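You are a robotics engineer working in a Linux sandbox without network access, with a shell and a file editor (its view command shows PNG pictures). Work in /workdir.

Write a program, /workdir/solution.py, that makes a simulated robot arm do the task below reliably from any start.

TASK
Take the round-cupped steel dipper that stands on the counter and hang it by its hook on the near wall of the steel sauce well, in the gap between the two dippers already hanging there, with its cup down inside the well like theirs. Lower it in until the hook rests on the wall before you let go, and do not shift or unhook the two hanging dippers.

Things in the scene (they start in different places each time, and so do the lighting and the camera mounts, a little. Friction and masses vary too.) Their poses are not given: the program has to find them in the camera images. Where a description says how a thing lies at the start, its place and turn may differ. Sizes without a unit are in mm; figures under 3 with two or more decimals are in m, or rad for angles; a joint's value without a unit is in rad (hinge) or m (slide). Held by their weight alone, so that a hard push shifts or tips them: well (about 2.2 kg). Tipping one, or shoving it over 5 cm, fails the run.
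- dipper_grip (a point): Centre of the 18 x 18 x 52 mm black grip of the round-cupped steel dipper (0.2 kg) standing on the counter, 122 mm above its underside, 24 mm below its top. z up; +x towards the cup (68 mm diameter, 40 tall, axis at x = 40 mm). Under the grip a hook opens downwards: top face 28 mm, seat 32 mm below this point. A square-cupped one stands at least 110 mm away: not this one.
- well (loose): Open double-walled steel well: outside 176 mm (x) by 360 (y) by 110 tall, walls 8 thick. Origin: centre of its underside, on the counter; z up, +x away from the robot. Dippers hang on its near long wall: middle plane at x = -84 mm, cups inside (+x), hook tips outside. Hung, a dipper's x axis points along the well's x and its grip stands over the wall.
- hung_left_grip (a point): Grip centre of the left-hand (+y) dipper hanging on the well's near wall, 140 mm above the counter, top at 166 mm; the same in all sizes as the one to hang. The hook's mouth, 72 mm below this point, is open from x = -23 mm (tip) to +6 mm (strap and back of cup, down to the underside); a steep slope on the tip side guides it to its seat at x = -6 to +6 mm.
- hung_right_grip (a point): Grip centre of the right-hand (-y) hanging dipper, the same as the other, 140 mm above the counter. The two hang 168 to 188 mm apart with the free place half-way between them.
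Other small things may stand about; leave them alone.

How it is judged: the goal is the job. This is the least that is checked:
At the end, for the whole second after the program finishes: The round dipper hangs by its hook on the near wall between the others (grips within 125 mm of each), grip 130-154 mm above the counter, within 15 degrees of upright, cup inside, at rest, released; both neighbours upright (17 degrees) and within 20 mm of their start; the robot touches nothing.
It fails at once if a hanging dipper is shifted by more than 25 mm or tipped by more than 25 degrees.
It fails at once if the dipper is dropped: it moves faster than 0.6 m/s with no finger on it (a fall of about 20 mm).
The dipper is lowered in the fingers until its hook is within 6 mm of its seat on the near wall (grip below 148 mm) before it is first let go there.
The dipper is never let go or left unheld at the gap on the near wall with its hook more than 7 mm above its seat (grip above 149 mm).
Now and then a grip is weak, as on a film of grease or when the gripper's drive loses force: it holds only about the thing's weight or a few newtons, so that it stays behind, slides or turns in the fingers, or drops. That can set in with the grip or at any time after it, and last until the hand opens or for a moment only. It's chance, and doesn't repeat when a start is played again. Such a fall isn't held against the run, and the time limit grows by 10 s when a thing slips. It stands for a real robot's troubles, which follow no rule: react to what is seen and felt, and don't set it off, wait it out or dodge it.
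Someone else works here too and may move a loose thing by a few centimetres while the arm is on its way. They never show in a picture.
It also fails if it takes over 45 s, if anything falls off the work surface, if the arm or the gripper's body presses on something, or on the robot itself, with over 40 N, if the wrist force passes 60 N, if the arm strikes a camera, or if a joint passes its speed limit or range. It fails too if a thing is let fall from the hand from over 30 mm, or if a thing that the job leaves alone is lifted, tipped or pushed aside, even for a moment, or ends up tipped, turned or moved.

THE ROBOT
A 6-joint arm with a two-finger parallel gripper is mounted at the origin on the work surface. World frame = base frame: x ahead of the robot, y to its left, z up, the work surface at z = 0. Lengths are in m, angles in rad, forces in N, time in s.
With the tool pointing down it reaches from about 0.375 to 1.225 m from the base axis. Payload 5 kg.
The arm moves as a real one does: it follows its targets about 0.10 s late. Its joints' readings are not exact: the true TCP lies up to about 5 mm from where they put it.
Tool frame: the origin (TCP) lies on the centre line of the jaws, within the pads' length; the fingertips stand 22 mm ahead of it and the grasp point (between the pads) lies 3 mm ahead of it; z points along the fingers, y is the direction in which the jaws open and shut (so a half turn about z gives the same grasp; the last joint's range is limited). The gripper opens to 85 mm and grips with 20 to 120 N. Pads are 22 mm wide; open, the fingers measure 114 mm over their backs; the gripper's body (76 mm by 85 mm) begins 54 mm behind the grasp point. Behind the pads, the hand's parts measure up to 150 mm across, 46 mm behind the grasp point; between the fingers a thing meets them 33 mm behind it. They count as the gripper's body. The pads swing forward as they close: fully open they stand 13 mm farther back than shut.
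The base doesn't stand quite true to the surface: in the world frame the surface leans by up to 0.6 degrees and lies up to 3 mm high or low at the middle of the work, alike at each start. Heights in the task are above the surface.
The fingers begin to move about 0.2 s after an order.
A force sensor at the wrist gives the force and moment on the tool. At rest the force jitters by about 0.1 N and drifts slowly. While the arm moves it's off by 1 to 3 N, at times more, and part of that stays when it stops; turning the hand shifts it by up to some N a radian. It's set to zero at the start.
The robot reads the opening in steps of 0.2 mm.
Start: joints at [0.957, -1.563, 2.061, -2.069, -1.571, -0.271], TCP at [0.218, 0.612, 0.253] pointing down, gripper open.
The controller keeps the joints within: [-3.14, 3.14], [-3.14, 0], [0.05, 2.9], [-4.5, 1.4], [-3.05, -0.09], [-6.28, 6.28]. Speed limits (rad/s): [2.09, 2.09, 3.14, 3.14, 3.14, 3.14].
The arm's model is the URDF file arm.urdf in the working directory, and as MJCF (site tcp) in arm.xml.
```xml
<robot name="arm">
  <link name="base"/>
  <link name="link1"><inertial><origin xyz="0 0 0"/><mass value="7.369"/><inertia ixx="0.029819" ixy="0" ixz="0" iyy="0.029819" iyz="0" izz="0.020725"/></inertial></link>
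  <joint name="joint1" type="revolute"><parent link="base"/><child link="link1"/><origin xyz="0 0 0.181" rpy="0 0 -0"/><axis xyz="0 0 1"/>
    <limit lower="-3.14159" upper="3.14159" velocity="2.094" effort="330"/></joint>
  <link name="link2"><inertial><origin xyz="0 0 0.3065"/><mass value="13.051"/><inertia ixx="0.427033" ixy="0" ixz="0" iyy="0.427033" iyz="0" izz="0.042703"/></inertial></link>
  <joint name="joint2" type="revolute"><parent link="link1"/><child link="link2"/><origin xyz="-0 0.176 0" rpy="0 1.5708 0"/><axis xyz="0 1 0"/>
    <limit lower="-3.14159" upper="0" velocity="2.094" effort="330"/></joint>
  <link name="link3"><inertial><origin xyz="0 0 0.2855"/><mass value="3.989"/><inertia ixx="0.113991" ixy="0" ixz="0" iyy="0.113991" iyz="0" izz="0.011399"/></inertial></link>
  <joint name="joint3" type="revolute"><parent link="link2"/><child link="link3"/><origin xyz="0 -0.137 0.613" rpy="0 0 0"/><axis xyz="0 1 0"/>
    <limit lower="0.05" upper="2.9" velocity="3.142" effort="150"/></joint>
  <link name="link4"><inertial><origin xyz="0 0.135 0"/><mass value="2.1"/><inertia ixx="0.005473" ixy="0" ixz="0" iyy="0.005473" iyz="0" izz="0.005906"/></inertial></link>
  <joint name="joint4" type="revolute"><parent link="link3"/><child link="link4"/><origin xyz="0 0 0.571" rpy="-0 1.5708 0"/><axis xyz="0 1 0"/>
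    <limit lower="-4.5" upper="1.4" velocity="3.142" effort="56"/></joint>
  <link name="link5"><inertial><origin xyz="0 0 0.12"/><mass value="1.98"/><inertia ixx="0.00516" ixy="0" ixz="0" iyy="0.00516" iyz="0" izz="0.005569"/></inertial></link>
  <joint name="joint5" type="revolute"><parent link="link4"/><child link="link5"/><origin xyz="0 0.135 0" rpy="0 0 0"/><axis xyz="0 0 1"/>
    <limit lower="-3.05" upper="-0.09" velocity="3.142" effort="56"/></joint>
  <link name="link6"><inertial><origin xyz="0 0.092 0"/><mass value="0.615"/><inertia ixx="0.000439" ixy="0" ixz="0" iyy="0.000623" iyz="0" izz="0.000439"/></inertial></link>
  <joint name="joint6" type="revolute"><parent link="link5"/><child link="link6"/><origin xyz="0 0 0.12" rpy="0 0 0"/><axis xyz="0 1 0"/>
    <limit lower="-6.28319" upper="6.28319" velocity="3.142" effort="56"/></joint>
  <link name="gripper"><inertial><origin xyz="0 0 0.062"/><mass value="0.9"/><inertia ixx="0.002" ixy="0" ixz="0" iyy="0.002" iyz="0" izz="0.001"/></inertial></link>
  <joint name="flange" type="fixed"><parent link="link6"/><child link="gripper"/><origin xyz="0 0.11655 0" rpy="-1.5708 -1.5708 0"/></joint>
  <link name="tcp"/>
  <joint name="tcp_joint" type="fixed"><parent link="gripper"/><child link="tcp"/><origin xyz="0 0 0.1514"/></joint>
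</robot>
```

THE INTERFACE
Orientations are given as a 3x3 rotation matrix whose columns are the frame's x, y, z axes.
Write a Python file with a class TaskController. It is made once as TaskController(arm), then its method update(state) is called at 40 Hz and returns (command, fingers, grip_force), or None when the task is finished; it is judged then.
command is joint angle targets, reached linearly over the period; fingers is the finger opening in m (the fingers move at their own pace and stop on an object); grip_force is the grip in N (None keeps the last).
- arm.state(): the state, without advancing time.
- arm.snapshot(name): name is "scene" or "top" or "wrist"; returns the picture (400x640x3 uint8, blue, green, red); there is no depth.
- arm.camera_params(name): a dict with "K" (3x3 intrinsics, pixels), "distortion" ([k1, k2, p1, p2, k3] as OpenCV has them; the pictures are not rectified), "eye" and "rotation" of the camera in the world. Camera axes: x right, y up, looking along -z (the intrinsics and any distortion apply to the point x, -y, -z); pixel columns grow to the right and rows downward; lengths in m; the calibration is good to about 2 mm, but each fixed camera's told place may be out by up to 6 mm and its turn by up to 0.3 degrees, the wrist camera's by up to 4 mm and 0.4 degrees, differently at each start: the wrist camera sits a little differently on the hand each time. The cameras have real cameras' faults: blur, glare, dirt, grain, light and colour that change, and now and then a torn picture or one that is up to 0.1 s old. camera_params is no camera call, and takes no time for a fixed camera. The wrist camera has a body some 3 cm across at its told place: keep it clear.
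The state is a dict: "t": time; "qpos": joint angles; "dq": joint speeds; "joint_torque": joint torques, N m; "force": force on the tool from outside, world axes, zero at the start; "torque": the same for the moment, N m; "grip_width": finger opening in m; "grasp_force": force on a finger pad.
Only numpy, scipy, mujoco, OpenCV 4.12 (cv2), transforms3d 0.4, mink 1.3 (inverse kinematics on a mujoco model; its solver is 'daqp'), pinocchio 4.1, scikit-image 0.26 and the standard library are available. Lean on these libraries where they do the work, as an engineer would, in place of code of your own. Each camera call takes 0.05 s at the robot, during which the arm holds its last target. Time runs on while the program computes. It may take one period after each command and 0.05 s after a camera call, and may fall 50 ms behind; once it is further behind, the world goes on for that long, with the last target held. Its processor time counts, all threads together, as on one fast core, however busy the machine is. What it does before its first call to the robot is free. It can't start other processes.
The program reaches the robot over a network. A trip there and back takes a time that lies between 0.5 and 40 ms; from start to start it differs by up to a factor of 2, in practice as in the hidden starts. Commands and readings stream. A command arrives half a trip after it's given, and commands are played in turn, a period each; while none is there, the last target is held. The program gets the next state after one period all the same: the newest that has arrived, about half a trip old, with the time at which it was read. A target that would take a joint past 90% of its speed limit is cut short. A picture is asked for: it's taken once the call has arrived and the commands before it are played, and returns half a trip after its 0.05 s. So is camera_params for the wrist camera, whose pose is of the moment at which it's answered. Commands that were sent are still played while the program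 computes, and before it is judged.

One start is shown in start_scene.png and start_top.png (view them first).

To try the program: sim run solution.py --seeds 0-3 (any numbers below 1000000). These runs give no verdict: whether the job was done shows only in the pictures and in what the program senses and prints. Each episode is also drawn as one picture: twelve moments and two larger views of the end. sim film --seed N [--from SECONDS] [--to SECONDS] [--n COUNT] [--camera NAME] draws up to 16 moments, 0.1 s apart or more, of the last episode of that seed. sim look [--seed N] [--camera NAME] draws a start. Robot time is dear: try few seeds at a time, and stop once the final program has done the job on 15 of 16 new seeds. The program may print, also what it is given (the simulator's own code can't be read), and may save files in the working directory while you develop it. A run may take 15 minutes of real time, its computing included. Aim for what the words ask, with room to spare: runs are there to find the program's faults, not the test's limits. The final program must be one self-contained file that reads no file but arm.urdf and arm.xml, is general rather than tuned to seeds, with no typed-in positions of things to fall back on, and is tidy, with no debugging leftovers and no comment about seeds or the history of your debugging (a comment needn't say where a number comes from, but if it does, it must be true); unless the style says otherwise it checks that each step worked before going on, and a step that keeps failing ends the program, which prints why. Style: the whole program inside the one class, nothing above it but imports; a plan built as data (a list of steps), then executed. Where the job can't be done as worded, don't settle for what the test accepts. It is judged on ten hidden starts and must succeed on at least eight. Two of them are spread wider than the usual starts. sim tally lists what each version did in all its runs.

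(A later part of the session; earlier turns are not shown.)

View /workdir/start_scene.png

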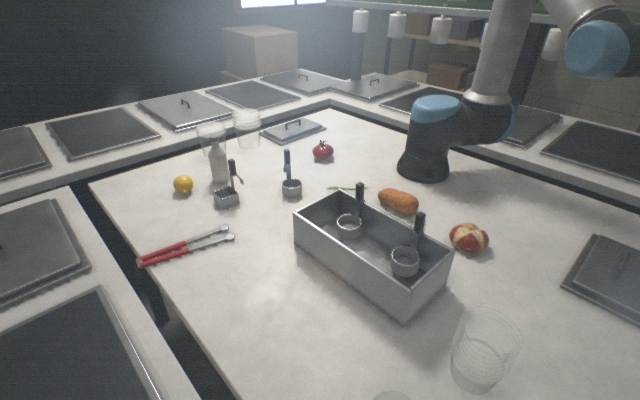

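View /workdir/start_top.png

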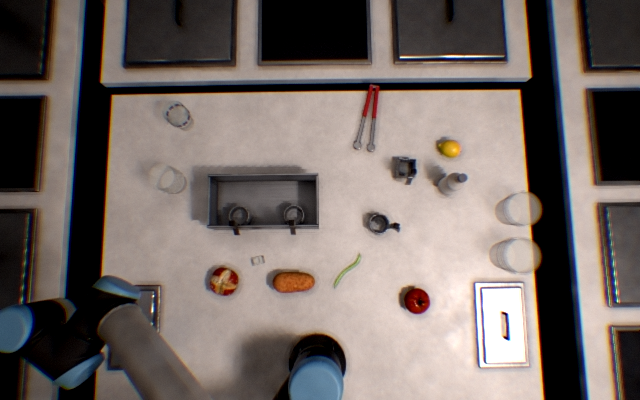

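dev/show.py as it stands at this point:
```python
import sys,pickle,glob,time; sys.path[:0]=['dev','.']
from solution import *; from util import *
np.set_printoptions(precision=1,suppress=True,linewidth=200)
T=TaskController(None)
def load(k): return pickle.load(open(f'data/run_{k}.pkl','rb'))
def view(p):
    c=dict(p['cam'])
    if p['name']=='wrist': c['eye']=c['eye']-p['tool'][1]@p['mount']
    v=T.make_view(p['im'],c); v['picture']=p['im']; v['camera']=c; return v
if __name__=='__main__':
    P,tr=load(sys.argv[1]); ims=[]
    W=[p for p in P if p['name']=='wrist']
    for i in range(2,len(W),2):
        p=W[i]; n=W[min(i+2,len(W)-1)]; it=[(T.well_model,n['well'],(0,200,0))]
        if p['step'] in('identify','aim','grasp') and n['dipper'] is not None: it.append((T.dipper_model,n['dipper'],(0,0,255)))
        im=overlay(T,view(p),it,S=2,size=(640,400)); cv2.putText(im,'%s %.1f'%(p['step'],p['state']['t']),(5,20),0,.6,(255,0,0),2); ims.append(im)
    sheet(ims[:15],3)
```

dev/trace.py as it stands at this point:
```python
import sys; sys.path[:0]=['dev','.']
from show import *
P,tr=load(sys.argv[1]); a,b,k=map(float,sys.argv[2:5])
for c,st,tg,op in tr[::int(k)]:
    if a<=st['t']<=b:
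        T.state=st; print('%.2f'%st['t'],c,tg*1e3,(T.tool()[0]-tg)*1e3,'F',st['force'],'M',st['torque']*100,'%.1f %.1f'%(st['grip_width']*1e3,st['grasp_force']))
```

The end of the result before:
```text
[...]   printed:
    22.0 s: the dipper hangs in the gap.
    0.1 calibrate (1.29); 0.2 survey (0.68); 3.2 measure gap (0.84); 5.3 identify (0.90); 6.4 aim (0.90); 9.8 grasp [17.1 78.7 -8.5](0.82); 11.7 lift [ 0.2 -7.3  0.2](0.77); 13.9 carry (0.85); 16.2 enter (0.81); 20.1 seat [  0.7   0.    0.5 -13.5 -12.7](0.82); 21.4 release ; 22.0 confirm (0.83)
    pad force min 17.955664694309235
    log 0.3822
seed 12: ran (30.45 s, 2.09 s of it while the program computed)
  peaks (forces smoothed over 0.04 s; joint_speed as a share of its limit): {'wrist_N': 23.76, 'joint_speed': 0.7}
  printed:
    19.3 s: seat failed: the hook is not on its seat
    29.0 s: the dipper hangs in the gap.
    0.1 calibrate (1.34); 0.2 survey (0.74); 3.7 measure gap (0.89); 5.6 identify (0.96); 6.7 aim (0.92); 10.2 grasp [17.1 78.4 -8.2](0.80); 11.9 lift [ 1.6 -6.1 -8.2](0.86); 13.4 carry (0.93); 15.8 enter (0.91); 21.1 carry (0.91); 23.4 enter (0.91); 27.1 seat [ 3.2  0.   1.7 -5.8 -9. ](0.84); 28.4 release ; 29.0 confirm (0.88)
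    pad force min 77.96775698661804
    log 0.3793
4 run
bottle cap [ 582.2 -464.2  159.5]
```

```bash
cd /workdir; python3 dev/show.py 0.3856; python3 dev/trace.py 0.3793 15.7 19.6 3; echo; python3 dev/trace.py 0.3822 9.5 21 8; python3 dev/trace.py 0.3856 10 16 12
```

View /workdir/m.png

```text
15.71 enter [457.8  82.  202.6] [-0.2  0.  -0.2] F [-0.5  0.3 -1.5] M [-1.7  6.4 -1.4] 17.1 78.0
15.78 seat [457.8  82.  202.6] [-0.1  0.  -0.2] F [-0.4  0.4 -1.6] M [-2.2  6.7 -1. ] 17.1 78.0
16.19 seat [457.8  82.  202.4] [-0.2  0.1 -0. ] F [-0.5  0.4 -1.6] M [-1.7  6.9 -0.8] 17.1 78.0
16.27 seat [458.   81.9 201.8] [-0.3  0.1  0.5] F [-0.4  0.4 -1.5] M [-1.1  7.1 -1. ] 17.1 78.0
16.34 seat [458.3  81.8 200.7] [-0.5  0.2  1.3] F [-0.3  0.5 -1.2] M [-0.4  7.1 -0. ] 17.1 78.0
16.42 seat [458.8  81.6 199.1] [-0.8  0.3  2.1] F [-0.5  0.3 -1.6] M [-0.4  6.6 -0. ] 17.1 78.0
16.49 seat [459.3  81.3 197.1] [-0.9  0.4  2.8] F [-0.5  0.5 -1.6] M [-1.7  6.1 -0.1] 17.1 78.0
16.57 seat [459.9  81.1 195. ] [-1.   0.5  3.1] F [-0.2  0.5 -1.6] M [-0.5  7.1 -0. ] 17.1 78.0
16.64 seat [460.5  80.8 193. ] [-1.   0.4  3. ] F [-0.4  0.5 -1.6] M [-0.4  5.5  0.4] 17.1 78.0
16.72 seat [460.9  80.6 191.4] [-0.9  0.4  2.7] F [ 0.  -0.1 -1.6] M [-0.4  6.3  0.6] 17.1 78.0
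16.79 seat [461.2  80.4 190.3] [-0.8  0.3  2. ] F [-0.3 -0.1 -1.5] M [-0.9  7.5  0.1] 17.1 78.0
16.87 seat [461.4  80.4 189.7] [-0.6  0.2  1.2] F [-0.3  0.  -1.5] M [-1.   5.5  0.2] 17.1 78.0
16.94 seat [461.5  80.3 189.5] [-0.3  0.1  0.4] F [-0.3  0.2 -1.9] M [-0.5  6.1  0.8] 17.1 78.0
17.02 seat [461.5  80.3 189.5] [-0.2  0.1 -0. ] F [-0.4  0.2 -1.9] M [-1.5  5.5  0.4] 17.1 78.0
17.09 seat [461.5  80.3 189.5] [-0.2  0.  -0.2] F [-0.4  0.  -1.9] M [-0.2  4.7  0.4] 17.1 78.0
17.17 seat [461.5  80.3 189.5] [-0.2  0.  -0.2] F [-0.5  0.  -1.8] M [-0.4  4.6  1.4] 17.1 78.0
17.24 seat [461.5  80.3 188.8] [-0.1  0.   0.6] F [-0.5  0.  -1.9] M [-0.4  5.9  1. ] 17.1 78.0
17.32 seat [461.5  80.3 186.5] [-0.1  0.   2.6] F [-0.5  0.2 -1.4] M [-0.6  3.9  1.1] 17.1 78.0
17.39 seat [461.5  80.3 184.3] [-0.1  0.   3.4] F [-0.4  0.2 -1.4] M [-0.6  5.7 -0.4] 17.1 78.0
17.47 seat [461.5  80.3 182. ] [-0.1  0.   3.5] F [-0.8  0.  -1.6] M [-0.7  5.   0.7] 17.1 78.0
17.54 seat [461.5  80.3 179.8] [-0.1  0.   3.5] F [-0.3 -0.  -1.7] M [0.3 6.2 1.1] 17.1 78.0
17.62 seat [461.5  80.3 177.5] [-0.1  0.   3.4] F [-0.3  0.  -1.9] M [-1.   6.2  0.4] 17.1 78.0
17.69 seat [461.5  80.3 175.3] [-0.1  0.   3.4] F [-0.5 -0.2 -1.5] M [0.2 5.5 1.2] 17.1 78.0
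17.77 seat [461.5  80.3 173. ] [-0.1  0.   3.4] F [-0.9 -0.  -1.8] M [-0.6  5.2  0.5] 17.1 78.0
17.84 seat [461.1  80.4 170.8] [ 0.2 -0.   3.4] F [-1.1  0.  -2. ] M [-0.5  5.   1.2] 17.1 78.0
17.92 seat [460.   80.5 168.5] [ 1.2 -0.2  3.5] F [-0.4  0.  -1.3] M [-1.3  1.   0.5] 17.1 78.0
17.99 seat [458.9  80.7 166.3] [ 1.6 -0.2  3.5] F [-0.1 -0.  -1.1] M [-0.3  5.7  0.5] 17.1 78.0
18.07 seat [457.7  80.8 164. ] [ 1.6 -0.2  3.4] F [-0.6  0.2 -1.8] M [-2.   5.3 -0.2] 17.1 78.0
18.14 seat [456.6  81.  161.8] [ 1.6 -0.2  3.4] F [-0.2 -0.3 -1.9] M [-0.6  6.3  0.8] 17.1 78.0
18.22 seat [455.5  81.1 159.5] [ 1.6 -0.2  3.4] F [-0.5  0.2 -1.2] M [-0.9  4.8  0.1] 17.1 78.0
18.29 seat [454.4  81.3 157.4] [ 1.6 -0.2  3.4] F [-0.3  0.4 -2. ] M [-0.5  5.9  0.2] 17.1 78.0
18.37 seat [453.5  81.4 155.4] [ 1.4 -0.2  3.1] F [-0.   0.2 -1.8] M [0.2 8.7 0.2] 17.1 78.0
18.44 seat [453.5  81.4 153.7] [ 0.4 -0.   2.7] F [-0.6  0.2 -1.7] M [0.7 9.  0.9] 17.1 78.0
18.52 seat [453.5  81.4 152.2] [-0.1  0.   2.4] F [-0.6  0.1 -2. ] M [-0.3  6.4  0.7] 17.1 78.0
18.59 seat [453.5  81.4 150.9] [-0.1  0.   2.1] F [-2.3  0.2  0.1] M [ 8.4 64.4  2.4] 17.1 78.2
18.67 seat [452.7  81.5 150.9] [ 0.4 -0.   0.6] F [-5.1  0.4  2. ] M [ 19.9 162.    3.2] 17.1 78.6
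18.74 seat [452.1  81.6 150.5] [ 0.6 -0.1  0.3] F [-2.9  0.4  0.9] M [11.9 99.7  1.7] 17.1 78.5
18.82 seat [452.1  81.6 149.3] [0.1 0.  1.2] F [-0.9  0.3 -0.4] M [ 2.6 31.1  0.1] 17.1 78.2
18.89 seat [451.9  81.6 148.3] [0.1 0.  1.5] F [-3.1  0.4  1. ] M [12.6 96.7  1.9] 17.1 78.3
18.97 seat [451.2  81.7 148.3] [ 1.2 -0.2  1.1] F [-7.7  1.1 23.4] M [ 36.4 252.6   3.2] 17.1 81.2
19.04 seat [451.2  81.7 149.4] [ 1.2 -0.2  0.1] F [-2.6  0.9 16.1] M [28.  90.8  1.3] 17.1 80.6
19.12 seat [451.2  81.7 149.4] [ 0.5 -0.1  0.2] F [ 0.1 -0.   3.2] M [-5.2 -9.7 -0.2] 17.1 78.7
19.19 seat [451.2  81.7 149.4] [ 0.3 -0.1  0.2] F [0.4 0.3 2.8] M [ -5.7 -10.   -0.2] 17.1 78.7
19.27 seat [451.2  81.7 149.4] [ 0.2 -0.1  0.2] F [0.6 0.1 2.7] M [ -5.3 -13.9  -1. ] 17.1 78.7
19.45 carry [451.2  81.7 149.7] [ 0.2 -0.1 -0.1] F [0.5 0.4 3. ] M [ -5.2 -14.3  -0.9] 17.1 78.7
19.52 carry [451.2  81.7 153.3] [ 0.2 -0.  -3.6] F [ 0.1  0.2 -0.7] M [-5.4 -2.5 -0.9] 17.1 78.4
19.60 carry [451.2  81.7 163.1] [ -0.3   0.  -12. ] F [-0.3  0.4 -3.2] M [-1.7  8.6 -0.5] 17.1 78.3

9.65 grasp [ 403.8 -142.3  127.6] [ 0. -0.  0.] F [-0.3  0.2  0.6] M [8.7 6.8 0.2] 17.1 78.7
9.85 lift [ 403.8 -142.3  127.6] [ 0. -0. -0.] F [-0.5  0.1  0.7] M [8.6 5.9 0.2] 17.1 78.7
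10.05 lift [ 403.8 -142.3  137.6] [-0.3  0.2 -7.9] F [-0.2 -0.  -3.4] M [11.6  3.9 -0.1] 17.1 78.6
10.25 lift [ 403.8 -142.3  145.6] [-0.1  0.1 -3.2] F [ 0.1 -0.  -1.7] M [8.8 2.2 0.8] 17.1 78.6
10.45 lift [ 403.8 -142.3  145.6] [-0.1  0.1 -0.2] F [ 0.   0.3 -2.9] M [9.7 2.6 0.2] 17.1 78.6
10.81 lift [ 403.8 -142.3  147.4] [-0.2  0.2 -2. ] F [-0.1  0.1 -3.1] M [8.8 2.8 0. ] 17.1 78.6
11.01 lift [ 403.8 -142.3  179.2] [ -0.4   0.4 -23.6] F [-0.5  0.1 -4.9] M [10.8  3.1 -0.1] 17.1 78.5
11.21 lift [ 403.8 -142.3  244. ] [ -0.1   0.1 -40.9] F [ 0.1 -0.4 -3.4] M [10.   2.4 -0.4] 17.1 78.5
11.41 lift [ 403.8 -142.3  300.1] [  0.3  -0.2 -31. ] F [-0.9  0.2 -1.2] M [ 9.   2.5 -0.5] 17.1 78.5
11.61 lift [ 403.8 -142.3  316.5] [ 0.2 -0.2 -6.3] F [ 0.2  0.  -1. ] M [ 8.8  2.5 -0.1] 17.1 78.5
11.81 carry [ 405.  -141.2  316.6] [-1.1 -1.  -0.2] F [-0.2 -0.2 -2.3] M [ 7.9  4.5 -0.5] 17.1 78.5
12.01 carry [ 413.5 -132.6  316.6] [-6.1 -6.  -0.2] F [-0.4 -0.2 -1.3] M [-1.4  6.2 -0.5] 17.7 20.0
12.21 carry [ 432.4 -109.8  316.6] [-12.3 -15.2  -0.2] F [-0.4 -0.7 -2.9] M [-3.1 11.6 -0.9] 16.3 117.1
12.41 carry [459.2 -66.6 316.6] [-16.6 -28.   -0.2] F [-0.5 -0.4 -2. ] M [-7.9  9.1 -0.6] 16.3 117.0
12.61 carry [488.7  -1.3 316.6] [-17.6 -41.2  -0.2] F [-0.1 -1.9 -2.2] M [-7.9  5.8 -0.4] 16.3 117.0
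12.81 carry [515.5  78.2 316.6] [-15.4 -48.7  -0.1] F [ 0.5 -0.5 -1.8] M [0.1 3.4 0. ] 16.3 117.0
13.01 carry [535.8 154.9 316.6] [-11.3 -45.2  -0.1] F [-0.1 -0.3 -2. ] M [13.3  1.6  0.6] 16.3 117.0
13.21 carry [548.1 209.7 316.6] [ -6.6 -30.5  -0.2] F [-0.2  0.7 -1.8] M [26.5  1.9  1.7] 16.3 117.0
13.41 carry [552.9 233.2 316.6] [ -2.5 -11.5  -0.3] F [ 0.3  1.3 -2.8] M [28.7  3.6  0.3] 16.3 117.0
13.61 carry [553.4 235.7 316.6] [-0.3 -0.7 -0.3] F [-0.5  0.2 -2.6] M [12.6  6.4  0.9] 16.3 117.0
13.81 carry [553.4 235.7 316.6] [-0.2 -0.  -0.3] F [-0.1 -0.4 -2.9] M [ 3.1  8.5 -0.1] 16.3 117.0
14.29 enter [539.  237.9 315.7] [13.  -2.1  0.6] F [ 1.7 -0.3 -2.4] M [ -2.7 -25.5   0.6] 16.3 117.0
14.49 enter [502.2 243.6 313.4] [18.2 -2.9  0.8] F [-1.1 -0.9 -2.6] M [ 2.8 29.1 -0.7] 16.3 117.0
14.69 enter [501.2 243.8 312.1] [ 0.3 -0.1  1. ] F [-0.5  0.2 -1.9] M [-0.8 18.3  0.2] 16.3 117.1
14.89 enter [500.2 244.  301. ] [ 0.7 -0.1  7.7] F [-0.   0.4 -1.7] M [-1.8  8.3  0. ] 16.3 117.1
15.09 enter [498.  244.4 277.6] [ 1.3 -0.3 14.8] F [-0.   0.3 -1.9] M [-1.8  7.9  0.5] 16.3 117.1
15.29 enter [495.2 245.  248.6] [ 1.6 -0.3 17.2] F [ 0.  -0.2 -2.4] M [-1.7 10.  -0.4] 16.3 117.1
15.49 enter [492.9 245.4 224. ] [ 1.1 -0.3 13.6] F [-0.3 -0.1 -2.9] M [-2.5 10.9  0.3] 16.3 117.1
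15.69 enter [491.7 245.7 211.3] [ 0.3 -0.2  6.2] F [ 0.1 -0.2 -3. ] M [-2.6 11.7 -0.3] 16.3 117.1
15.89 enter [491.5 245.7 209.3] [-0.3 -0.1  0.3] F [-0.1 -0.5 -2.3] M [-2.2  9.8  0.5] 16.3 117.1
16.09 enter [491.5 245.7 209.3] [-0.2 -0.  -0.3] F [-0.  -0.  -2.4] M [-2.9  9.5  0.4] 16.3 117.1
16.63 seat [490.1 246.7 208.4] [ 1.2 -0.9  0.6] F [ 0.3 -0.1 -2.2] M [-6.   6.  -0.3] 16.3 117.1
16.83 seat [489.1 247.3 207.8] [-0.  -0.2 -0.1] F [-0.2  0.1 -2.6] M [ 0.3 12.9  0.2] 16.3 117.1
17.03 seat [489.1 247.3 206.3] [-0.2 -0.   1.3] F [-0.1 -0.1 -2.5] M [-1.6 10.   0.5] 16.3 117.1
17.23 seat [489.1 247.3 200.3] [-0.2 -0.   3.4] F [-0.2 -0.4 -2.5] M [-2.3  9.   0.2] 16.3 117.1
17.43 seat [489.1 247.3 194.3] [-0.2 -0.   3.4] F [-0.1 -0.1 -2.6] M [-2.2 10.  -0.2] 16.3 117.1
17.63 seat [488.4 247.4 188.3] [ 0.5 -0.2  3.4] F [ 0.5 -0.4 -2.5] M [-2.2  9.6 -0.2] 16.3 117.1
17.83 seat [485.4 248.  182.3] [ 1.6 -0.4  3.4] F [ 0.1 -0.3 -2.2] M [-1.8  9.1 -0.1] 16.3 117.1
18.03 seat [482.5 248.6 176.4] [ 1.5 -0.4  3.3] F [ 0.2 -0.5 -2.5] M [-1.8  9.6  0.3] 16.3 117.1
18.23 seat [481.3 248.9 171.5] [ 0.1 -0.1  2.5] F [-0.3 -0.1 -3. ] M [-1.4 14.2 -0.8] 16.3 117.1
18.43 seat [481.3 248.9 168. ] [-0.2 -0.   1.8] F [-0.2 -0.3 -2.7] M [-1.4  9.5  0.4] 16.3 117.1
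18.63 seat [481.3 248.9 165.5] [-0.2 -0.   1.2] F [-0.3 -0.  -2.5] M [-1.9  9.5 -0.1] 16.3 117.1
18.83 seat [481.3 248.9 163.6] [-0.2 -0.   0.8] F [-0.   0.1 -2.2] M [-1.7  8.9 -0.2] 16.3 117.1
19.03 seat [481.3 248.9 162. ] [-0.2 -0.   0.7] F [-0.3 -0.  -2.3] M [-1.4  9.1 -0.1] 16.3 117.1
19.23 seat [481.3 248.9 160.4] [-0.2 -0.   0.7] F [ 0.4 -0.1 -2.5] M [-2.   9.   0.1] 16.3 117.1
19.43 seat [481.3 248.9 158.8] [-0.2 -0.   0.7] F [ 0.1  0.2 -2.7] M [-1.8 10.2 -0.4] 16.3 117.1
19.63 seat [481.3 248.9 157.2] [-0.2 -0.   0.7] F [ 0.2 -0.1 -2.5] M [-1.5  9.4 -0.6] 16.3 117.1
19.83 seat [481.2 248.9 156.9] [0.2 0.  0. ] F [-1.5 -0.7  7. ] M [-8.3 58.2  1.1] 16.3 118.3
20.03 seat [481.2 248.9 156.9] [0.1 0.  0.1] F [ 0.7 -0.6  0.7] M [-0.3 -7.9 -0.5] 16.3 117.9
20.39 release [481.2 248.9 156.9] [0.1 0.  0.1] F [ 0.7 -0.4  0.6] M [-0.  -8.7  0.3] 16.3 117.9
20.59 release [481.2 248.9 156.9] [ 0. -0. -0.] F [ 0.1 -0.5  0.4] M [-1.6  1.9 -0.3] 33.4 0.0
20.79 release [481.2 248.9 156.9] [-0.  0. -0.] F [ 0.1 -0.4  0.4] M [-2.1  1.8 -0. ] 44.1 0.0
20.99 release [481.2 248.9 169.3] [ -0.1  -0.  -11.6] F [-0.  -0.3 -0.8] M [-2.8  0.2  0.5] 44.1 0.0
10.26 grasp [ 505.4 -289.3  126.7] [-0.  0. -0.] F [-0.1 -0.1 -0.4] M [1.4 0.5 0.3] 44.1 0.0
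10.78 aim [ 505.4 -289.3  161. ] [ -0.4   0.3 -26.7] F [-0.8 -0.7 -2.8] M [1.5 1.6 1.8] 44.1 0.0
11.07 aim [ 505.4 -289.3  195.3] [ 0.5 -0.4 -1.9] F [-0.9 -0.   1.4] M [ 0.8 -1.2 -0.2] 44.1 0.0
11.38 aim [ 505.9 -292.8  195.3] [-0.3  2.2  0. ] F [ 0.1 -0.7 -0.3] M [3.1 0.5 0. ] 64.4 0.0
11.68 aim [ 507.6 -304.1  195.3] [-0.8  5.3  0. ] F [-1.1 -0.2 -1. ] M [ 2.8  0.8 -0.2] 84.9 0.0
11.97 aim [ 510.  -320.4  195.3] [-1.   6.7  0. ] F [-0.3 -0.1  0.2] M [ 2.1 -0.7  0.2] 84.9 0.0
12.28 aim [ 512.1 -334.9  195.3] [-0.8  5.2  0. ] F [ 0.2 -0.3 -0.1] M [-0.2  0.4 -0.3] 84.9 0.0
12.57 aim [ 513.2 -342.2  195.3] [-0.3  2.  -0. ] F [ 0.1  0.2 -0.2] M [-1.   1.3  0.5] 84.9 0.0
12.88 aim [ 513.3 -343.1  195.3] [-0.  0. -0.] F [-0.3 -0.1 -0.2] M [ 1.2  0.7 -0.5] 84.9 0.0
13.41 aim [ 513.3 -343.   195.3] [ 0. -0. -0.] F [-0.4 -0.2 -0.3] M [ 1.8 -0.3 -0.7] 84.9 0.0
13.71 aim [ 512.8 -339.5  195.4] [ 0.3 -2.2 -0. ] F [-0.  -0.4 -0.6] M [ 0.8  0.2 -0.1] 84.9 0.0
14.01 aim [ 511.1 -327.9  195.6] [ 0.8 -5.5 -0.1] F [-0.7  0.  -0.1] M [-0.5 -0.  -0.5] 84.9 0.0
14.31 aim [ 508.6 -311.3  195.8] [ 1.  -6.8 -0.1] F [-0.4  0.2 -0.6] M [2.2 1.  0.6] 84.9 0.0
14.61 aim [ 506.5 -296.5  196.1] [ 0.8 -5.4 -0.1] F [ 0.7 -0.5 -0.4] M [3.4 0.7 0.3] 84.9 0.0
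14.91 aim [ 505.4 -289.   196.2] [ 0.3 -2.1 -0. ] F [ 0.2 -0.1 -0. ] M [3.  0.5 0.8] 84.9 0.0
15.21 aim [ 505.2 -288.1  196.2] [ 0. -0.  0.] F [ 0.1 -0.3  0. ] M [2.1 1.3 0.3] 84.9 0.0
15.73 grasp [ 505.3 -288.2  193.3] [-0.   0.1  2.9] F [ 0.  -0.2 -0.1] M [2.1 1.1 0.6] 84.9 0.0
```

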